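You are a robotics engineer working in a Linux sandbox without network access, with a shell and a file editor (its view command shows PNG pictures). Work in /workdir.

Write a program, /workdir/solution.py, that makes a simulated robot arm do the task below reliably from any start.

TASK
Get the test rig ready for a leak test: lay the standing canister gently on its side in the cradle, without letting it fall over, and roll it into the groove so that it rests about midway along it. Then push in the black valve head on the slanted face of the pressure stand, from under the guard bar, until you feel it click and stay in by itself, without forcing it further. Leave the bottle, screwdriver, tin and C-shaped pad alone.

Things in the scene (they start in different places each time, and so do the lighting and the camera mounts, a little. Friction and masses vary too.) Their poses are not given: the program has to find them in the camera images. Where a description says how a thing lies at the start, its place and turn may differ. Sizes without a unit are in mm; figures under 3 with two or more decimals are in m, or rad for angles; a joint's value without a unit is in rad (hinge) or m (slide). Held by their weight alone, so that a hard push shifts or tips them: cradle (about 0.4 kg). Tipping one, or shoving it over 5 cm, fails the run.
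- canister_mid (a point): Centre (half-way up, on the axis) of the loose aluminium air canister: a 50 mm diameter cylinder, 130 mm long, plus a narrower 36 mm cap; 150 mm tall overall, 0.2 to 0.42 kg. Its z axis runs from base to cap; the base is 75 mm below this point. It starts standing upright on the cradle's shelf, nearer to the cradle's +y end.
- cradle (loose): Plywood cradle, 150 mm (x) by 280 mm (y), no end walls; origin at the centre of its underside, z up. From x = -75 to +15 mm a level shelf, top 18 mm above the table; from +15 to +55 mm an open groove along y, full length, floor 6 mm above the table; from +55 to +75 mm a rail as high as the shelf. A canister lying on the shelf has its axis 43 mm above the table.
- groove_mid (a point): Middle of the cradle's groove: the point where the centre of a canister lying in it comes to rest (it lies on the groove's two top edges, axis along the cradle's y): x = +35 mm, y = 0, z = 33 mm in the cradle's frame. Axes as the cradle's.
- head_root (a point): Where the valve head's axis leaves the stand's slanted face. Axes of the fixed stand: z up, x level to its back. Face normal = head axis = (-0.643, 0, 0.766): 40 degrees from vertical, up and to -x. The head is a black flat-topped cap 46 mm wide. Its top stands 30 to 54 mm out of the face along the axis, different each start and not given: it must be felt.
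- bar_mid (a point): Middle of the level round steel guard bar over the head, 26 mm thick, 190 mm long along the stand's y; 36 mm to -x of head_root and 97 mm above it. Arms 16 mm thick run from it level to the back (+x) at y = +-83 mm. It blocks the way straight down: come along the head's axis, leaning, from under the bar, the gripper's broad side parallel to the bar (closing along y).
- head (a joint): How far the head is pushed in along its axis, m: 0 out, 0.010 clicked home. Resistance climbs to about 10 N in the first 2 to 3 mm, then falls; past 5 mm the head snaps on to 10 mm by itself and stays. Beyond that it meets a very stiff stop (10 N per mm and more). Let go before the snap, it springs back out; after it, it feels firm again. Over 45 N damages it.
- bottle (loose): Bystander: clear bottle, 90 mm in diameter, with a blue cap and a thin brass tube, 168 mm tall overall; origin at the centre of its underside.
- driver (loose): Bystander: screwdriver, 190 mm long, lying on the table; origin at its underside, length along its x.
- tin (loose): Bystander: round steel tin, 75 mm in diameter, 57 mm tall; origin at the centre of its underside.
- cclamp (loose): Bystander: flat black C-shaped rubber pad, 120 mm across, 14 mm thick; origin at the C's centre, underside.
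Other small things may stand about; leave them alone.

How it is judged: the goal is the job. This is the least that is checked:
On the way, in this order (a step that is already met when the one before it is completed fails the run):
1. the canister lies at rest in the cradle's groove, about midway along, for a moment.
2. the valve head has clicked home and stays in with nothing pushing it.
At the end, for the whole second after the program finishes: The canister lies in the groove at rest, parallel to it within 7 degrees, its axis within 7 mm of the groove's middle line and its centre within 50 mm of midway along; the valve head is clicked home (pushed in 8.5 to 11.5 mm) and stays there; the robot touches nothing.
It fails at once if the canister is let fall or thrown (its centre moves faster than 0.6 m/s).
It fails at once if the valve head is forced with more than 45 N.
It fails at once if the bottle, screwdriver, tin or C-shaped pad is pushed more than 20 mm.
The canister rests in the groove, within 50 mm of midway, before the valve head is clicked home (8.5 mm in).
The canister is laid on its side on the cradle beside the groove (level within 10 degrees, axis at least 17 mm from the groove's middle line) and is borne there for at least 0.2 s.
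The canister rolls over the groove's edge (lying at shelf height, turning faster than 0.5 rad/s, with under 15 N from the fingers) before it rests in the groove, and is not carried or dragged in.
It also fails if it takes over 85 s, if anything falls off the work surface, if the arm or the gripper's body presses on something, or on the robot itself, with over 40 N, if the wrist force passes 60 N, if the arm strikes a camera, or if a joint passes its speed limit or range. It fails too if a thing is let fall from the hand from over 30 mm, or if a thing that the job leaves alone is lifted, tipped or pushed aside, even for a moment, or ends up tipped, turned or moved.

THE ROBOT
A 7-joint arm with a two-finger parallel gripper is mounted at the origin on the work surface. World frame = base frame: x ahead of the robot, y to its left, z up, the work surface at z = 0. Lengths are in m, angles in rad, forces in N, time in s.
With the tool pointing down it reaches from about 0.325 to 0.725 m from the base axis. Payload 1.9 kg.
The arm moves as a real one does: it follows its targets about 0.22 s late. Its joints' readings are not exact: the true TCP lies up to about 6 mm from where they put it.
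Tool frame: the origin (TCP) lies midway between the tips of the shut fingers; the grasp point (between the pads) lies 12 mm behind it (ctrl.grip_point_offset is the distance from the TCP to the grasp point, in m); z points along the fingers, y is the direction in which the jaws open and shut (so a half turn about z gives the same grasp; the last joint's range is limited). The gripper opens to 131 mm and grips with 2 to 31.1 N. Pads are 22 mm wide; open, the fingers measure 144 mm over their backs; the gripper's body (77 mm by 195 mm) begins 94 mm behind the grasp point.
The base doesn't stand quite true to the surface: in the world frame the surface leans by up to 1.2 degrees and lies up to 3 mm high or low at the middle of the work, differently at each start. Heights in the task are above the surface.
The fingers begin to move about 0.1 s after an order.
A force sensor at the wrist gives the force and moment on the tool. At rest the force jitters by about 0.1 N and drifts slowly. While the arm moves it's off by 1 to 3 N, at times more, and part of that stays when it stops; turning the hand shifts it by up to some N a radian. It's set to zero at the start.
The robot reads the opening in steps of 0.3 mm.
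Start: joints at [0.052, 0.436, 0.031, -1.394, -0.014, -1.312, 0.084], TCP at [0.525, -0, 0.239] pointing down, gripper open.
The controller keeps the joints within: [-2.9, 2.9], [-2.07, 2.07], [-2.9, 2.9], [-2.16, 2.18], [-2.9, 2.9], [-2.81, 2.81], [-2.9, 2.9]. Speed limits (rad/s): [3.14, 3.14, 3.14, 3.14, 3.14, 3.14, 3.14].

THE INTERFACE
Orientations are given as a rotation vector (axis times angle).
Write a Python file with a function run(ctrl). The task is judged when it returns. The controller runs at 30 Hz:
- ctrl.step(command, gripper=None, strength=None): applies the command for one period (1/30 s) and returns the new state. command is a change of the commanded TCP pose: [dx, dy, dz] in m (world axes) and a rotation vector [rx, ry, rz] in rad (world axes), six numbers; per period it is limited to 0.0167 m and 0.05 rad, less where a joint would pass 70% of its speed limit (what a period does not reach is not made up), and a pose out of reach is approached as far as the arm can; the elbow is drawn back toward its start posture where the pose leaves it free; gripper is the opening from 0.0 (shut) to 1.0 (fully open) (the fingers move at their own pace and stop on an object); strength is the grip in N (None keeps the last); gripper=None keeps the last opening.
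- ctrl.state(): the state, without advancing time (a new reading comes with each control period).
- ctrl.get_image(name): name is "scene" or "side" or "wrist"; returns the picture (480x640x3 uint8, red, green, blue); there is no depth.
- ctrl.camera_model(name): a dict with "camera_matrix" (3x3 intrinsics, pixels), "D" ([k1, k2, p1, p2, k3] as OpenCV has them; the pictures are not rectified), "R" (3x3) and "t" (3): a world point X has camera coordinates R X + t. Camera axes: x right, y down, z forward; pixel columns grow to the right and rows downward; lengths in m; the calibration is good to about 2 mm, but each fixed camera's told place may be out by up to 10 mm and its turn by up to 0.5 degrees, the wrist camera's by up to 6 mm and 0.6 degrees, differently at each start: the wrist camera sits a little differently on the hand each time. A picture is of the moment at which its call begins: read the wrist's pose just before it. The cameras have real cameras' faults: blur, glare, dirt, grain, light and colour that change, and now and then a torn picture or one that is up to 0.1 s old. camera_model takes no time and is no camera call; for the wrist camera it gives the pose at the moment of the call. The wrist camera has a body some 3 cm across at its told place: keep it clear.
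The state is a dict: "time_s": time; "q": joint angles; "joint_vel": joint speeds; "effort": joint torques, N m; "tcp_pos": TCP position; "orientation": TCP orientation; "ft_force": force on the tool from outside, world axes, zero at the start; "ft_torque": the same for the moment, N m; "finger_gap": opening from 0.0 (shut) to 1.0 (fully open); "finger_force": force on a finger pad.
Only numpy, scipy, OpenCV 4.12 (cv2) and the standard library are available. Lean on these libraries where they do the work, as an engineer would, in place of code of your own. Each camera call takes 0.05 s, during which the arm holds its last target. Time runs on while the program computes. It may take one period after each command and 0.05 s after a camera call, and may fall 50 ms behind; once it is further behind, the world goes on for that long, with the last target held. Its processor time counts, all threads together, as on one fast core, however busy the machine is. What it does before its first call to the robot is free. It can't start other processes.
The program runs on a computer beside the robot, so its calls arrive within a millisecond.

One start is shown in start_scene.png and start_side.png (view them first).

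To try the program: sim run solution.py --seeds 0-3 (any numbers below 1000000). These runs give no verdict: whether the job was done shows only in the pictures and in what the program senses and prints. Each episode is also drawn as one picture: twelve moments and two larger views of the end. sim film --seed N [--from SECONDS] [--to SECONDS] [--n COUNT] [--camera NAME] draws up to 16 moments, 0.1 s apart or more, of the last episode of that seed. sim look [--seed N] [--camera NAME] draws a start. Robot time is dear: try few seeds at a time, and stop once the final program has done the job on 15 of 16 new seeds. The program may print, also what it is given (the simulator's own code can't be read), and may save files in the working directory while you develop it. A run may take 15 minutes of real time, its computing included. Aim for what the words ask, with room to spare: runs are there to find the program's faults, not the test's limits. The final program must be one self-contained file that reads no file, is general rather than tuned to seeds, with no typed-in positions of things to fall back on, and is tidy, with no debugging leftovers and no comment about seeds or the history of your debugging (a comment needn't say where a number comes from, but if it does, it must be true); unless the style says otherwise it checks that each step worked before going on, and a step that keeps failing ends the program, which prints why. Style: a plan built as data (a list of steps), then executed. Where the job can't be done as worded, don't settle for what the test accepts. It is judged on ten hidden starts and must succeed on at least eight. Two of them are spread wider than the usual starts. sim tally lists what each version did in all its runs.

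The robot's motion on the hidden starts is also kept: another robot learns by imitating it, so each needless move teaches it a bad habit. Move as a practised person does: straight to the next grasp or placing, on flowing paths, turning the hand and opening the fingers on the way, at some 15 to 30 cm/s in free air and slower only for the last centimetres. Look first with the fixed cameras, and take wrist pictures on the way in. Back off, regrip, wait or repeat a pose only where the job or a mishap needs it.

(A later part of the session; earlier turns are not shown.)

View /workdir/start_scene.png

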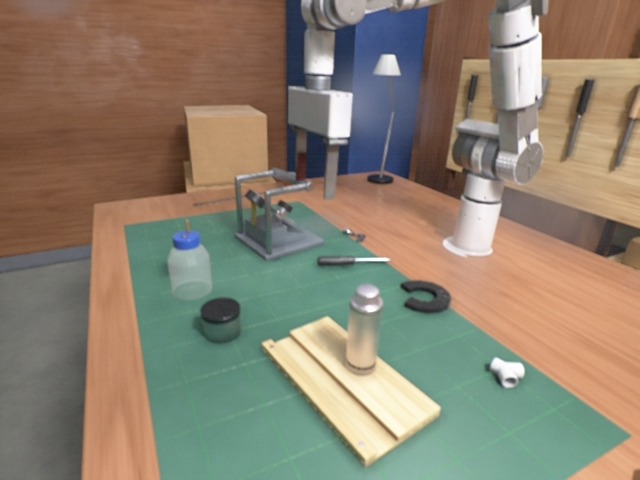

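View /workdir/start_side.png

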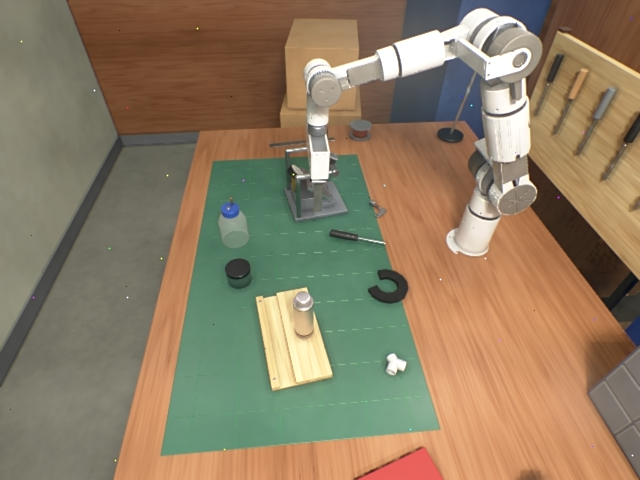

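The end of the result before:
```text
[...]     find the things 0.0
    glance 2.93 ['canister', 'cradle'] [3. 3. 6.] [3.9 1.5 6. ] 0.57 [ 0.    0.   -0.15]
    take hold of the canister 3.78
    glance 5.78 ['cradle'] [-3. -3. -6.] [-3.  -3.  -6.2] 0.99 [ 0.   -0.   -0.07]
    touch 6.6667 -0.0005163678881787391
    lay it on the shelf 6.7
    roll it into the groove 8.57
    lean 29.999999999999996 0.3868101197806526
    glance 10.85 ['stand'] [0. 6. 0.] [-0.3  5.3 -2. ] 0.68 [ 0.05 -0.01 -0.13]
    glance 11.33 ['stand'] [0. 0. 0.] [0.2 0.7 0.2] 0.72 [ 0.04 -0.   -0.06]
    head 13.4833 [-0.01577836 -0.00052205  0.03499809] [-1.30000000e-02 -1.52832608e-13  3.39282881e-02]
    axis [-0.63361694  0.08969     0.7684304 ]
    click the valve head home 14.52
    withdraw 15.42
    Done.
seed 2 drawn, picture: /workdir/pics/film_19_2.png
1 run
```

View /workdir/pics/film_19_2.png

```bash
cd /workdir; python3 -c "import matplotlib" ; cat > lg.py <<'E'
import pickle,sys,numpy as np
np.set_printoptions(precision=1,suppress=True,linewidth=220)
d=pickle.load(open(f'data/r{sys.argv[1]}.pkl','rb'));a,b=map(float,sys.argv[2:4]);k=int(sys.argv[4]) if len(sys.argv)>4 else 1
for l in d['log'][::k]:
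    if a<=l['time_s']<=b: print('%.2f'%l['time_s'],l['tcp_pos']*1e3,(l['goal'][:3,3]+l['cmd'][:3]-l['tcp_pos'])*1e3,'F',l['ft_force'],'g %.1f %.1f'%(l['finger_gap']*131,l['finger_force']),' '.join('%.2f'%x for x in l['q']))
E
python3 lg.py 2 3.2 8.7 2; echo; python3 lg.py 2 11.4 13.2 4;python3 lg.py 2 13.2 14.9
```

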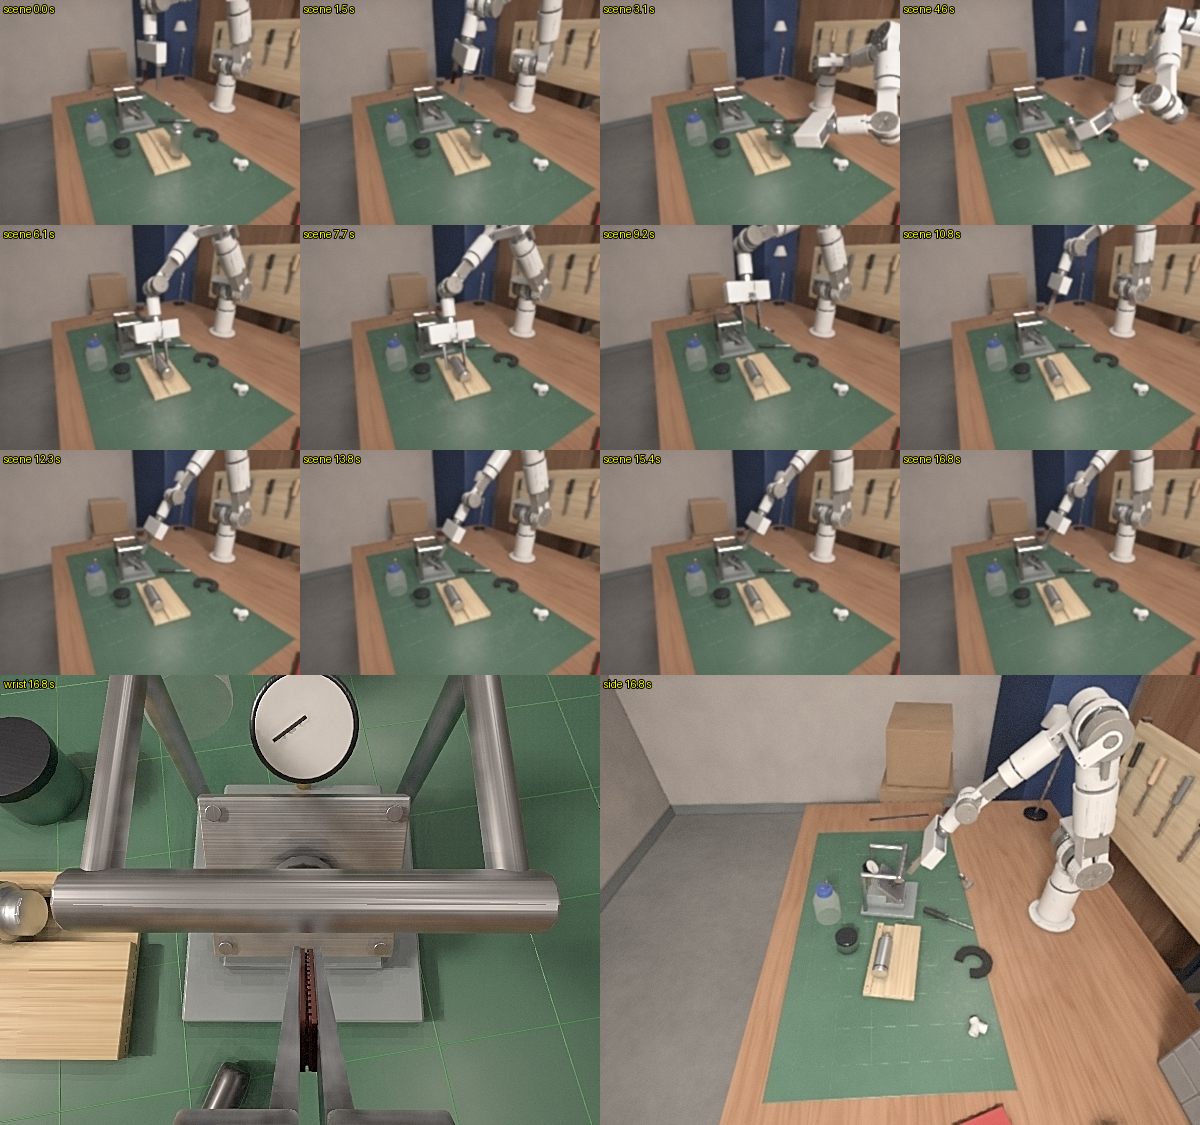

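```text
3.22 [556.5 249.3 132.5] [  2.1  -0.2 -24.7] F [-0.5 -1.2  0. ] g 111.0 0.0 1.09 1.23 -0.34 -1.10 -0.74 -1.50 2.31
3.28 [557.5 249.3 126.3] [  1.3   0.  -25.1] F [-0.3 -0.3 -0.5] g 97.5 0.0 1.09 1.25 -0.33 -1.10 -0.74 -1.50 2.32
3.35 [558.5 249.2 119.6] [  0.4   0.2 -24.1] F [ 0.4 -0.9  1.1] g 91.8 0.0 1.08 1.26 -0.33 -1.09 -0.74 -1.50 2.33
3.42 [559.2 249.1 113. ] [ -0.3   0.4 -20.1] F [-0.5  0.   0.7] g 90.5 0.0 1.08 1.27 -0.33 -1.09 -0.74 -1.49 2.34
3.48 [559.5 249.  106.7] [ -0.6   0.5 -13.8] F [-0.9  0.2  0.3] g 90.2 0.0 1.08 1.28 -0.32 -1.08 -0.74 -1.49 2.34
3.55 [559.6 248.9 101.8] [-0.6  0.6 -8.9] F [-0.1  0.1  0.1] g 89.9 0.0 1.08 1.29 -0.32 -1.08 -0.74 -1.49 2.35
3.62 [559.8 248.9  99.1] [-0.8  0.6 -6.2] F [-0.8 -0.6  0.5] g 82.7 0.0 1.08 1.29 -0.32 -1.08 -0.74 -1.49 2.35
3.68 [560.1 249.1  98. ] [-1.1  0.4 -5.1] F [-0.7 -0.8  0.7] g 70.0 0.0 1.08 1.29 -0.32 -1.08 -0.74 -1.49 2.35
3.75 [560.2 249.2  97.3] [-1.2  0.3 -4.4] F [-0.8  0.   0.7] g 56.2 0.0 1.08 1.29 -0.32 -1.08 -0.74 -1.49 2.35
3.82 [560.1 249.1  97. ] [-1.1  0.4 -3.6] F [-1.3  0.3  1.5] g 49.5 21.9 1.08 1.29 -0.32 -1.08 -0.75 -1.49 2.35
3.88 [560.1 249.1  97. ] [-1.1  0.2 -0.2] F [-1.5  0.3  1.9] g 49.5 21.9 1.08 1.29 -0.32 -1.08 -0.75 -1.49 2.35
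3.95 [560.1 249.1  97. ] [-1.1 -0.9  5.4] F [-1.3  0.2  2.1] g 49.5 21.9 1.08 1.29 -0.32 -1.08 -0.75 -1.49 2.35
4.02 [560.1 249.2  97. ] [-1.  -2.7  9.7] F [-0.  -0.3 -0.1] g 49.5 21.9 1.07 1.29 -0.32 -1.08 -0.75 -1.49 2.35
4.08 [559.2 249.   97.1] [ 0.  -4.6 12.3] F [ 0.1 -0.8 -2.3] g 49.5 21.9 1.07 1.28 -0.31 -1.08 -0.74 -1.48 2.34
4.15 [558.3 248.4  99.6] [ 1.  -6.4 11.5] F [-2.   0.3 -2.6] g 49.5 21.9 1.07 1.26 -0.31 -1.09 -0.73 -1.48 2.33
4.22 [559.  246.8 104.4] [ 0.5 -7.5  7.6] F [-0.7  0.7 -2.2] g 49.5 21.9 1.06 1.24 -0.30 -1.09 -0.71 -1.48 2.32
4.28 [559.8 244.4 108.3] [-0.2 -7.9  4. ] F [ 0.6  0.9 -1.7] g 49.5 21.9 1.04 1.22 -0.29 -1.09 -0.70 -1.47 2.31
4.35 [559.7 241.7 110.1] [ 0.  -8.4  2.2] F [-1.1  0.3 -2.8] g 49.5 21.9 1.02 1.19 -0.28 -1.09 -0.68 -1.46 2.30
4.42 [559.6 239.  111. ] [ 0.3 -9.1  0.9] F [-2.  -0.3 -2.8] g 49.5 21.9 1.00 1.16 -0.27 -1.10 -0.65 -1.45 2.29
4.48 [559.7 235.9 111.8] [ 0.5 -9.5 -0.6] F [-1.7  1.1 -1.3] g 49.5 21.9 0.98 1.13 -0.26 -1.10 -0.62 -1.44 2.27
4.55 [559.9 232.3 112.1] [ 0.5 -9.6 -2.3] F [-0.7  0.8 -2.5] g 49.5 21.9 0.95 1.10 -0.24 -1.11 -0.59 -1.43 2.26
4.62 [560.1 228.6 111.9] [ 0.6 -9.5 -3.9] F [-0.4 -0.9 -0.5] g 49.5 21.9 0.92 1.07 -0.23 -1.11 -0.56 -1.42 2.24
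4.68 [560.3 224.8 111.2] [ 0.7 -9.2 -5.6] F [-1.  -0.4 -0.5] g 49.5 21.9 0.89 1.03 -0.21 -1.12 -0.52 -1.40 2.22
4.75 [560.6 220.9 110.1] [ 0.8 -8.7 -7.1] F [ 0.3  0.  -1.8] g 49.5 21.9 0.85 1.00 -0.19 -1.13 -0.48 -1.38 2.21
4.82 [560.9 217.  108.5] [ 0.9 -8.3 -8.4] F [ 0.7  1.6 -2.3] g 49.5 21.9 0.81 0.97 -0.18 -1.14 -0.44 -1.35 2.19
4.88 [561.1 213.2 106.4] [ 1.1 -7.9 -9.5] F [ 0.8 -0.9 -1.2] g 49.5 21.9 0.77 0.94 -0.16 -1.16 -0.39 -1.33 2.17
4.95 [561.4 209.6 103.9] [  1.3  -7.6 -10.5] F [-0.5 -0.1 -3. ] g 49.5 21.9 0.73 0.91 -0.14 -1.17 -0.35 -1.30 2.15
5.02 [561.6 206.2 101. ] [  1.6  -7.4 -11.4] F [-1.3 -0.3 -3.2] g 49.5 21.9 0.68 0.88 -0.12 -1.20 -0.30 -1.27 2.13
5.08 [561.9 202.8  97.9] [  1.9  -7.3 -12. ] F [ 0.  -0.1 -4. ] g 49.5 21.9 0.64 0.85 -0.10 -1.22 -0.25 -1.23 2.11
5.15 [562.2 199.7  94.3] [  2.2  -7.3 -12.1] F [-1.4 -1.3 -2.8] g 49.5 21.9 0.59 0.82 -0.08 -1.24 -0.20 -1.19 2.09
5.22 [562.5 196.5  90.6] [  2.6  -7.3 -11.9] F [ 0.  -0.6 -4. ] g 49.5 21.9 0.54 0.80 -0.07 -1.27 -0.15 -1.15 2.06
5.28 [562.9 193.5  87. ] [  2.9  -7.3 -11.5] F [-0.2 -0.  -2.4] g 49.5 21.9 0.49 0.78 -0.04 -1.30 -0.09 -1.11 2.03
5.35 [563.4 190.5  83.4] [  3.2  -7.2 -11. ] F [-0.5  0.1 -3.1] g 49.5 21.9 0.43 0.75 -0.02 -1.33 -0.04 -1.07 1.99
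5.42 [563.9 187.6  79.9] [  3.3  -7.  -10.6] F [-1.8  1.  -2.3] g 49.5 21.9 0.38 0.74 -0.00 -1.37 0.02 -1.03 1.95
5.48 [564.5 184.8  76.6] [  3.4  -6.8 -10.7] F [-1.4  0.5 -2.8] g 49.5 21.9 0.32 0.72 0.02 -1.40 0.08 -0.99 1.91
5.55 [565.3 182.   73.4] [  3.2  -6.3 -11.8] F [-1.7  0.  -2.1] g 49.5 21.9 0.27 0.71 0.05 -1.43 0.13 -0.95 1.86
5.62 [566.1 179.3  70. ] [  2.7  -4.9 -14.7] F [-0.7 -0.3 -1.8] g 49.5 21.9 0.21 0.70 0.07 -1.46 0.19 -0.92 1.82
5.68 [567.2 176.3  66.2] [  1.6  -1.7 -17.6] F [ 0.6 -0.7 -3. ] g 49.5 21.9 0.16 0.69 0.10 -1.49 0.24 -0.89 1.77
5.75 [568.5 172.6  61.4] [  0.3   2.1 -16.8] F [ 0.3 -1.7 -2.8] g 49.5 21.9 0.12 0.69 0.12 -1.51 0.28 -0.86 1.74
5.87 [569.8 171.8  53.8] [ -1.9   2.  -13.7] F [-1.  -2.6 -2.7] g 49.5 21.9 0.08 0.70 0.14 -1.53 0.32 -0.83 1.70
5.93 [570.1 173.9  50. ] [ -3.2  -1.2 -14.3] F [-1.2 -1.9 -3.4] g 49.5 21.9 0.07 0.70 0.15 -1.54 0.33 -0.81 1.68
6.00 [570.  176.1  46.2] [ -3.6  -3.8 -12.9] F [-0.7 -0.5 -2.6] g 49.5 21.9 0.06 0.71 0.16 -1.54 0.34 -0.80 1.67
6.07 [568.9 176.9  41.7] [ -2.8  -4.9 -10. ] F [-1.6 -0.  -1.9] g 49.5 21.9 0.06 0.71 0.16 -1.55 0.35 -0.79 1.66
6.13 [567.8 176.6  37.6] [-1.9 -4.7 -7.1] F [-0.9 -0.6 -2.9] g 49.5 21.9 0.05 0.72 0.16 -1.55 0.35 -0.78 1.66
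6.20 [567.4 176.3  34.7] [-1.5 -4.5 -5.3] F [-0.2 -0.  -3. ] g 49.5 21.9 0.05 0.72 0.17 -1.56 0.35 -0.78 1.66
6.27 [567.2 176.1  32.6] [-1.3 -4.3 -4.2] F [-0.3 -1.4 -2.6] g 49.5 21.9 0.05 0.73 0.17 -1.56 0.35 -0.77 1.65
6.33 [567.  175.9  30.9] [-1.2 -4.  -3.4] F [-0.2 -0.4 -2.9] g 49.5 21.9 0.05 0.73 0.17 -1.56 0.35 -0.77 1.65
6.40 [566.9 175.7  29.5] [-1.1 -3.8 -3. ] F [-0.9 -0.7 -2.9] g 49.5 21.9 0.05 0.73 0.17 -1.56 0.35 -0.77 1.65
6.47 [566.8 175.5  28.3] [-1.  -3.7 -2.7] F [-0.5 -0.  -2.4] g 49.5 21.9 0.05 0.73 0.17 -1.56 0.35 -0.77 1.65
6.53 [566.8 175.5  27.2] [-1.  -3.6 -2.5] F [ 0.  -0.8 -2.7] g 49.5 21.9 0.05 0.73 0.17 -1.56 0.35 -0.76 1.65
6.60 [566.8 175.7  26.3] [-1.  -3.8 -2.6] F [-1.3 -0.7 -1.2] g 49.5 21.9 0.05 0.74 0.17 -1.56 0.36 -0.76 1.65
6.67 [567.  175.8  26.2] [-1.2 -3.9 -3.5] F [-2.5 -1.1  3. ] g 49.5 21.9 0.05 0.74 0.17 -1.56 0.36 -0.76 1.65
6.73 [567.  175.7  26.2] [-0.  0.  0.] F [-3.7 -1.7  7.4] g 49.5 21.9 0.04 0.74 0.17 -1.56 0.36 -0.76 1.65
6.80 [567.6 176.   26.2] [-0.6 -0.2  0. ] F [-2.3 -1.5  6.9] g 49.5 21.9 0.04 0.74 0.18 -1.56 0.36 -0.76 1.65
6.87 [568.8 177.1  25. ] [-1.8 -1.3  1.3] F [ 0.7 -0.1  0.3] g 56.8 0.0 0.04 0.74 0.18 -1.56 0.36 -0.75 1.65
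6.93 [567.5 178.2  24.8] [ 1.1 -2.7  1.5] F [-0.8 -0.3  0.2] g 69.1 0.0 0.04 0.74 0.18 -1.57 0.36 -0.75 1.64
7.00 [568.1 178.7  25.2] [ 3.2 -3.6  1.2] F [-0.2 -0.3  0.1] g 74.1 0.0 0.04 0.74 0.18 -1.57 0.36 -0.75 1.64
7.07 [568.3 178.7  25. ] [ 5.6 -4.   1.7] F [-1.1 -0.3 -0.2] g 75.7 0.0 0.04 0.74 0.18 -1.56 0.36 -0.75 1.65
7.13 [570.1 178.3  25.5] [ 6.4 -4.   1.7] F [-0.1 -0.3  0.1] g 76.0 0.0 0.04 0.74 0.18 -1.56 0.36 -0.76 1.65
7.20 [572.3 177.7  25.9] [ 6.9 -3.9  2.2] F [-0.8 -0.4  0.1] g 76.0 0.0 0.04 0.74 0.18 -1.55 0.36 -0.76 1.65
7.27 [574.5 177.   26.3] [ 7.2 -3.6  3.5] F [-1.  -0.9  0.6] g 76.0 0.0 0.04 0.75 0.18 -1.54 0.35 -0.77 1.65
7.33 [576.7 176.4  27. ] [ 7.4 -3.3  4.7] F [-1.2  0.  -0.7] g 76.0 0.0 0.04 0.75 0.18 -1.53 0.35 -0.77 1.66
7.40 [579.1 175.7  28.1] [ 7.5 -3.1  5.6] F [-0.9 -0.1 -0.5] g 76.0 0.0 0.03 0.75 0.18 -1.52 0.34 -0.78 1.66
7.47 [581.6 175.1  29.7] [ 7.7 -2.9  6.2] F [-0.5 -0.5 -0.3] g 76.0 0.0 0.03 0.75 0.18 -1.51 0.34 -0.79 1.66
7.53 [584.  174.4  31.5] [ 7.9 -2.7  6.6] F [-0.5 -0.6  0. ] g 76.0 0.0 0.03 0.75 0.18 -1.50 0.33 -0.80 1.67
7.60 [586.5 173.8  33.5] [ 8.1 -2.6  6.9] F [-0.3 -0.4 -0.4] g 76.0 0.5 0.03 0.76 0.18 -1.49 0.33 -0.81 1.67
7.67 [589.1 173.3  35.5] [ 8.3 -2.5  7.2] F [-0.1 -0.3 -0.2] g 76.0 0.1 0.03 0.76 0.18 -1.48 0.33 -0.82 1.67
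7.73 [591.7 172.8  37.8] [ 8.4 -2.4  7.4] F [-1.2 -0.4 -0.6] g 76.0 0.1 0.03 0.76 0.19 -1.47 0.32 -0.82 1.68
7.80 [594.2 172.4  40.1] [ 8.6 -2.5  8. ] F [-1.8 -0.1  0.6] g 76.0 0.3 0.03 0.76 0.19 -1.46 0.32 -0.83 1.68
7.87 [596.8 171.9  42.5] [ 8.7 -2.5  9. ] F [-2.5 -0.2  0.4] g 76.0 0.4 0.03 0.76 0.19 -1.45 0.31 -0.84 1.69
7.93 [599.7 171.4  45.2] [ 8.  -2.4 10.4] F [-1.7 -0.4  0. ] g 76.0 0.2 0.03 0.76 0.19 -1.44 0.31 -0.85 1.69
8.00 [602.8 170.2  48.1] [ 6.7 -1.6 12.7] F [-0.6 -0.3  0.6] g 76.0 0.0 0.03 0.76 0.19 -1.43 0.31 -0.86 1.69
8.07 [605.3 169.1  51.4] [ 4.7 -0.6 15.8] F [-1.1  0.2  0.8] g 76.0 0.0 0.02 0.76 0.19 -1.42 0.30 -0.88 1.70
8.13 [606.7 168.7  54.9] [ 3.1 -0.4 19.6] F [-0.7 -0.3 -0.1] g 76.0 0.0 0.02 0.76 0.19 -1.41 0.30 -0.89 1.70
8.20 [607.9 168.6  60.1] [ 1.6 -0.3 22.5] F [-0.5 -0.8 -0.2] g 76.0 0.0 0.02 0.76 0.19 -1.40 0.30 -0.90 1.71
8.27 [608.9 168.5  67. ] [-0.1 -0.3 24.7] F [-1.1 -0.3 -1. ] g 76.0 0.0 0.02 0.75 0.19 -1.39 0.29 -0.91 1.71
8.33 [609.4 168.5  74.6] [-1.3 -0.2 27. ] F [-0.4 -0.3  0.1] g 76.0 0.0 0.02 0.74 0.19 -1.39 0.29 -0.93 1.72
8.40 [609.3 168.4  83.1] [-2.3 -0.2 29.4] F [ 0.3 -0.3 -0.5] g 76.0 0.0 0.02 0.73 0.19 -1.38 0.29 -0.94 1.73
8.47 [609.  168.4  92.2] [-3.1 -0.2 32. ] F [ 1.  -1.8 -0.4] g 76.0 0.0 0.02 0.71 0.19 -1.38 0.29 -0.96 1.73
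8.53 [608.4 168.2 102.2] [-3.7 -0.1 33.6] F [ 0.9  0.1 -0.2] g 76.0 0.0 0.02 0.70 0.19 -1.37 0.29 -0.98 1.74
8.65 [607.6 168.1 121. ] [-3.9 -2.1 19. ] F [-0.3 -1.   0.2] g 76.0 0.0 0.02 0.67 0.19 -1.36 0.28 -1.01 1.75

11.48 [ 512.9 -103.8  120.7] [ 7.   1.1 -5. ] F [-0.4 -0.1  0. ] g 0.3 0.0 -0.08 0.32 -0.05 -2.13 0.05 -0.17 -0.01
11.62 [ 516.7 -103.8  115.4] [ 5.1  1.  -1.8] F [ 0.1  0.2 -0.5] g 0.3 0.0 -0.07 0.34 -0.06 -2.12 0.06 -0.16 -0.02
11.75 [ 519.5 -103.5  112. ] [ 3.7  0.6 -0.1] F [0.3 0.  0.5] g 0.3 0.0 -0.07 0.36 -0.06 -2.11 0.06 -0.16 -0.02
11.88 [ 521.5 -103.5  109.8] [3.  0.4 0.6] F [ 0.  -0.6  0.5] g 0.3 0.0 -0.07 0.36 -0.06 -2.11 0.07 -0.15 -0.03
12.02 [ 522.9 -103.7  108. ] [2.8 0.4 1. ] F [-0.2 -0.3  0.3] g 0.3 0.0 -0.07 0.37 -0.06 -2.10 0.08 -0.15 -0.04
12.15 [ 524.2 -103.8  106.4] [2.7 0.4 1.1] F [0.1 0.1 0. ] g 0.3 0.0 -0.06 0.38 -0.06 -2.10 0.09 -0.15 -0.04
12.28 [ 525.4 -104.   104.9] [2.7 0.4 1.2] F [-0.1 -0.5  0.5] g 0.3 0.0 -0.06 0.38 -0.07 -2.10 0.09 -0.15 -0.05
12.42 [ 526.5 -104.2  103.5] [2.7 0.4 1.2] F [-0.2 -0.1  0.5] g 0.3 0.0 -0.06 0.39 -0.07 -2.09 0.10 -0.14 -0.05
12.55 [ 527.7 -104.3  102. ] [2.7 0.4 1.2] F [ 0.  -0.7  0. ] g 0.3 0.0 -0.06 0.39 -0.07 -2.09 0.10 -0.14 -0.06
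12.68 [ 528.9 -104.5  100.6] [2.7 0.4 1.2] F [-0.4 -0.4  0.7] g 0.3 0.0 -0.06 0.40 -0.07 -2.09 0.11 -0.14 -0.07
12.82 [ 530.1 -104.6   99.1] [2.7 0.4 1.2] F [-0.3  0.1  0.5] g 0.3 0.0 -0.06 0.40 -0.07 -2.09 0.12 -0.14 -0.07
12.95 [ 531.3 -104.8   97.7] [2.6 0.4 1.2] F [-0.1 -0.8  0.5] g 0.3 0.0 -0.06 0.41 -0.07 -2.08 0.12 -0.14 -0.08
13.08 [ 532.4 -105.    96.2] [2.6 0.3 1.2] F [-0.1 -0.2 -0. ] g 0.3 0.0 -0.06 0.41 -0.07 -2.08 0.13 -0.13 -0.08
13.22 [ 533.6 -105.1   94.8] [2.6 0.3 1.2] F [-0.4 -0.5  0.1] g 0.3 0.0 -0.06 0.42 -0.07 -2.08 0.13 -0.13 -0.09
13.25 [ 533.9 -105.1   94.4] [2.6 0.2 1.2] F [-0.4  0.3  0.6] g 0.3 0.0 -0.06 0.42 -0.07 -2.08 0.13 -0.13 -0.09
13.28 [ 534.2 -105.1   94.1] [2.6 0.2 1.2] F [-0.1  0.2  0.3] g 0.3 0.0 -0.06 0.42 -0.07 -2.08 0.14 -0.13 -0.09
13.32 [ 534.5 -105.1   93.7] [2.6 0.2 1.2] F [-0.   0.2  0.3] g 0.3 0.0 -0.06 0.42 -0.07 -2.07 0.14 -0.13 -0.09
13.35 [ 534.8 -105.1   93.4] [2.6 0.1 1.2] F [-0.2 -0.2 -0.3] g 0.3 0.0 -0.06 0.42 -0.07 -2.07 0.14 -0.13 -0.09
13.38 [ 535.1 -105.1   93. ] [2.6 0.1 1.2] F [-0.2 -0.6  0. ] g 0.3 0.0 -0.06 0.43 -0.07 -2.07 0.14 -0.13 -0.09
13.42 [ 535.4 -105.1   92.7] [2.6 0.1 1.2] F [-1.3 -0.4  1.4] g 0.3 0.7 -0.06 0.43 -0.07 -2.07 0.14 -0.13 -0.09
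13.45 [ 535.6 -105.2   92.4] [2.7 0.1 1.1] F [-2.6  0.1  3. ] g 0.3 1.7 -0.06 0.43 -0.07 -2.07 0.14 -0.13 -0.10
13.48 [ 535.8 -105.2   92.2] [2.9 0.1 1. ] F [-3.4  0.3  4.2] g 0.3 2.4 -0.06 0.43 -0.07 -2.07 0.14 -0.13 -0.10
13.52 [ 535.9 -105.3   92. ] [3.  0.1 0.8] F [-4.3  0.8  5.3] g 0.3 3.2 -0.06 0.43 -0.07 -2.07 0.14 -0.13 -0.10
13.55 [ 536.2 -105.3   91.7] [3.  0.1 0.7] F [-5.1  1.1  6.1] g 0.3 3.8 -0.06 0.43 -0.07 -2.07 0.14 -0.13 -0.10
13.58 [ 536.4 -105.3   91.4] [3.1 0.1 0.7] F [-5.5  0.9  6.4] g 0.3 4.1 -0.06 0.43 -0.07 -2.07 0.15 -0.13 -0.10
13.62 [ 536.7 -105.4   91. ] [3.1 0.1 0.7] F [-5.1  0.9  7. ] g 0.3 4.1 -0.06 0.43 -0.07 -2.07 0.15 -0.13 -0.10
13.65 [ 537.1 -105.4   90.7] [3.  0.1 0.7] F [-4.5  1.2  6.5] g 0.3 3.8 -0.06 0.43 -0.07 -2.07 0.15 -0.13 -0.10
13.68 [ 537.4 -105.5   90.3] [3.  0.1 0.7] F [-3.6  1.1  5.1] g 0.3 3.2 -0.06 0.44 -0.07 -2.07 0.15 -0.13 -0.10
13.72 [ 537.8 -105.5   89.8] [2.9 0.1 0.8] F [-2.9  0.6  3.6] g 0.3 2.2 -0.06 0.44 -0.07 -2.07 0.15 -0.12 -0.10
13.75 [ 538.3 -105.6   89.3] [2.7 0.1 0.9] F [-1.2  0.3  1.2] g 0.3 0.9 -0.06 0.44 -0.07 -2.07 0.15 -0.12 -0.11
13.78 [ 538.8 -105.8   88.8] [2.5 0.2 1.1] F [ 0.1 -0.4  0.1] g 0.3 0.0 -0.06 0.44 -0.07 -2.06 0.15 -0.12 -0.11
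13.82 [ 539.1 -106.1   88.3] [2.5 0.5 1.3] F [ 0.2 -0.5  0. ] g 0.3 0.0 -0.06 0.44 -0.07 -2.06 0.15 -0.12 -0.11
13.85 [ 539.2 -106.4   87.8] [2.7 0.8 1.4] F [ 0.  -0.8 -0.2] g 0.3 0.0 -0.06 0.44 -0.07 -2.06 0.15 -0.12 -0.11
13.88 [ 539.4 -106.4   87.4] [2.8 0.8 1.4] F [-0.2 -0.2  0.1] g 0.3 0.0 -0.06 0.45 -0.07 -2.06 0.16 -0.12 -0.11
13.92 [ 539.7 -106.4   87.1] [2.7 0.7 1.4] F [ 0.2 -0.1  0.3] g 0.3 0.0 -0.06 0.45 -0.07 -2.06 0.16 -0.12 -0.11
13.95 [ 540.1 -106.3   86.7] [2.4 0.7 1.8] F [-0.1 -0.1  0.2] g 0.3 0.0 -0.06 0.45 -0.07 -2.06 0.16 -0.12 -0.11
13.98 [ 540.4 -106.4   86.4] [2.1 0.7 2.1] F [ 0. -0.  0.] g 0.3 0.0 -0.07 0.45 -0.07 -2.06 0.16 -0.12 -0.11
14.02 [ 540.6 -106.4   86. ] [1.8 0.7 2.4] F [-0.4 -0.6 -0.1] g 0.3 0.0 -0.07 0.45 -0.07 -2.06 0.16 -0.12 -0.11
14.05 [ 540.8 -106.4   85.7] [1.6 0.7 2.7] F [ 0.  -0.1  0.2] g 0.3 0.0 -0.07 0.45 -0.07 -2.06 0.16 -0.12 -0.11
14.08 [ 541.  -106.4   85.5] [1.5 0.7 3. ] F [-0.  -0.2 -0.1] g 0.3 0.0 -0.07 0.45 -0.07 -2.06 0.16 -0.12 -0.12
14.12 [ 541.1 -106.4   85.4] [1.3 0.7 3.1] F [ 0.1 -0.1  0. ] g 0.3 0.0 -0.07 0.45 -0.07 -2.06 0.16 -0.12 -0.12
14.15 [ 541.3 -106.4   85.3] [1.2 0.7 3.2] F [ 0.1 -0.1  0.2] g 0.3 0.0 -0.07 0.45 -0.07 -2.06 0.16 -0.12 -0.12
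14.18 [ 541.4 -106.3   85.2] [1.1 0.6 3.3] F [-0.  -0.1  0.1] g 0.3 0.0 -0.07 0.45 -0.07 -2.06 0.16 -0.12 -0.12
14.22 [ 541.5 -106.3   85.2] [1.  0.6 3.3] F [-0.1 -0.1 -0. ] g 0.3 0.0 -0.07 0.45 -0.07 -2.06 0.16 -0.12 -0.12
14.25 [ 541.5 -106.3   85.1] [0.9 0.6 3.4] F [ 0.  -0.1  0.1] g 0.3 0.0 -0.07 0.45 -0.07 -2.06 0.17 -0.12 -0.12
14.28 [ 541.6 -106.3   85.1] [0.9 0.6 3.4] F [-0.2 -0.2  0.1] g 0.3 0.1 -0.07 0.45 -0.07 -2.06 0.17 -0.12 -0.12
14.32 [ 541.6 -106.3   85. ] [0.9 0.6 3.4] F [-0.2  0.1  0.4] g 0.3 0.2 -0.07 0.45 -0.07 -2.06 0.17 -0.12 -0.12
14.35 [ 541.6 -106.3   85.1] [0.8 0.6 3.4] F [-0.5 -0.   0.4] g 0.3 0.2 -0.07 0.45 -0.07 -2.06 0.17 -0.12 -0.12
14.38 [ 541.6 -106.3   85. ] [0.8 0.6 3.4] F [-0.4  0.1  0.4] g 0.3 0.2 -0.07 0.45 -0.07 -2.06 0.17 -0.12 -0.12
14.42 [ 541.6 -106.3   85. ] [0.8 0.7 3.4] F [-0.3  0.2  0.4] g 0.3 0.3 -0.07 0.45 -0.07 -2.06 0.17 -0.12 -0.12
14.45 [ 541.6 -106.3   85. ] [0.8 0.6 3.5] F [-0.4  0.2  0.4] g 0.3 0.3 -0.06 0.45 -0.07 -2.06 0.17 -0.12 -0.13
14.48 [ 541.6 -106.3   85. ] [0.8 0.7 3.5] F [-0.7  0.3  0.5] g 0.3 0.3 -0.06 0.45 -0.07 -2.06 0.17 -0.12 -0.13
14.52 [ 541.6 -106.3   85. ] [0.8 0.7 3.4] F [-0.6  0.2  0.3] g 0.3 0.3 -0.06 0.45 -0.07 -2.06 0.17 -0.12 -0.13
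14.55 [ 541.6 -106.3   85. ] [0.5 0.7 3.8] F [-0.7  0.3  0.3] g 0.3 0.3 -0.06 0.45 -0.07 -2.06 0.17 -0.12 -0.13
14.58 [ 541.6 -106.3   85. ] [-0.3  0.8  4.8] F [-0.6  0.3  0.4] g 0.3 0.3 -0.06 0.45 -0.07 -2.06 0.17 -0.12 -0.13
14.62 [ 541.6 -106.4   85.1] [-1.6  1.   6.6] F [-0.5  0.4  0.5] g 0.3 0.3 -0.06 0.45 -0.07 -2.05 0.17 -0.12 -0.13
14.65 [ 541.6 -106.4   85.1] [-3.4  1.3  9. ] F [-0.1  0.2  0.4] g 0.3 0.1 -0.06 0.45 -0.07 -2.05 0.18 -0.12 -0.13
14.68 [ 541.4 -106.4   85.1] [-5.2  1.6 11.9] F [ 0.3 -0.1  0. ] g 0.3 0.0 -0.06 0.45 -0.07 -2.05 0.18 -0.12 -0.13
14.72 [ 540.9 -106.4   85.5] [-6.8  1.9 14.6] F [ 0.5  0.  -0.4] g 0.3 0.0 -0.06 0.45 -0.07 -2.05 0.18 -0.12 -0.13
14.75 [ 540.2 -106.3   86.5] [-8.2  2.1 16.9] F [ 0.5 -0.3  0.2] g 0.3 0.0 -0.06 0.45 -0.07 -2.06 0.18 -0.12 -0.13
14.78 [ 539.2 -106.2   88. ] [-9.4  2.3 18.7] F [-0.4  0.1  0.1] g 0.3 0.0 -0.06 0.45 -0.08 -2.06 0.18 -0.13 -0.13
14.82 [ 538.  -106.    90.1] [-10.4   2.4  20.4] F [-0.6 -0.2 -0.6] g 0.3 0.0 -0.06 0.44 -0.08 -2.06 0.18 -0.13 -0.13
14.85 [ 536.4 -105.8   92.3] [-11.3   2.5  22.2] F [ 0.1  0.1 -0.9] g 0.3 0.0 -0.05 0.43 -0.08 -2.06 0.18 -0.14 -0.13
14.88 [ 534.7 -105.6   94.9] [-12.2   2.7  23.9] F [-0.1 -0.1 -0.5] g 0.3 0.0 -0.05 0.43 -0.09 -2.06 0.18 -0.14 -0.13
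Traceback (most recent call last):
  File "<string>", line 1, in <module>
    import matplotlib
ModuleNotFoundError: No module named 'matplotlib'
```

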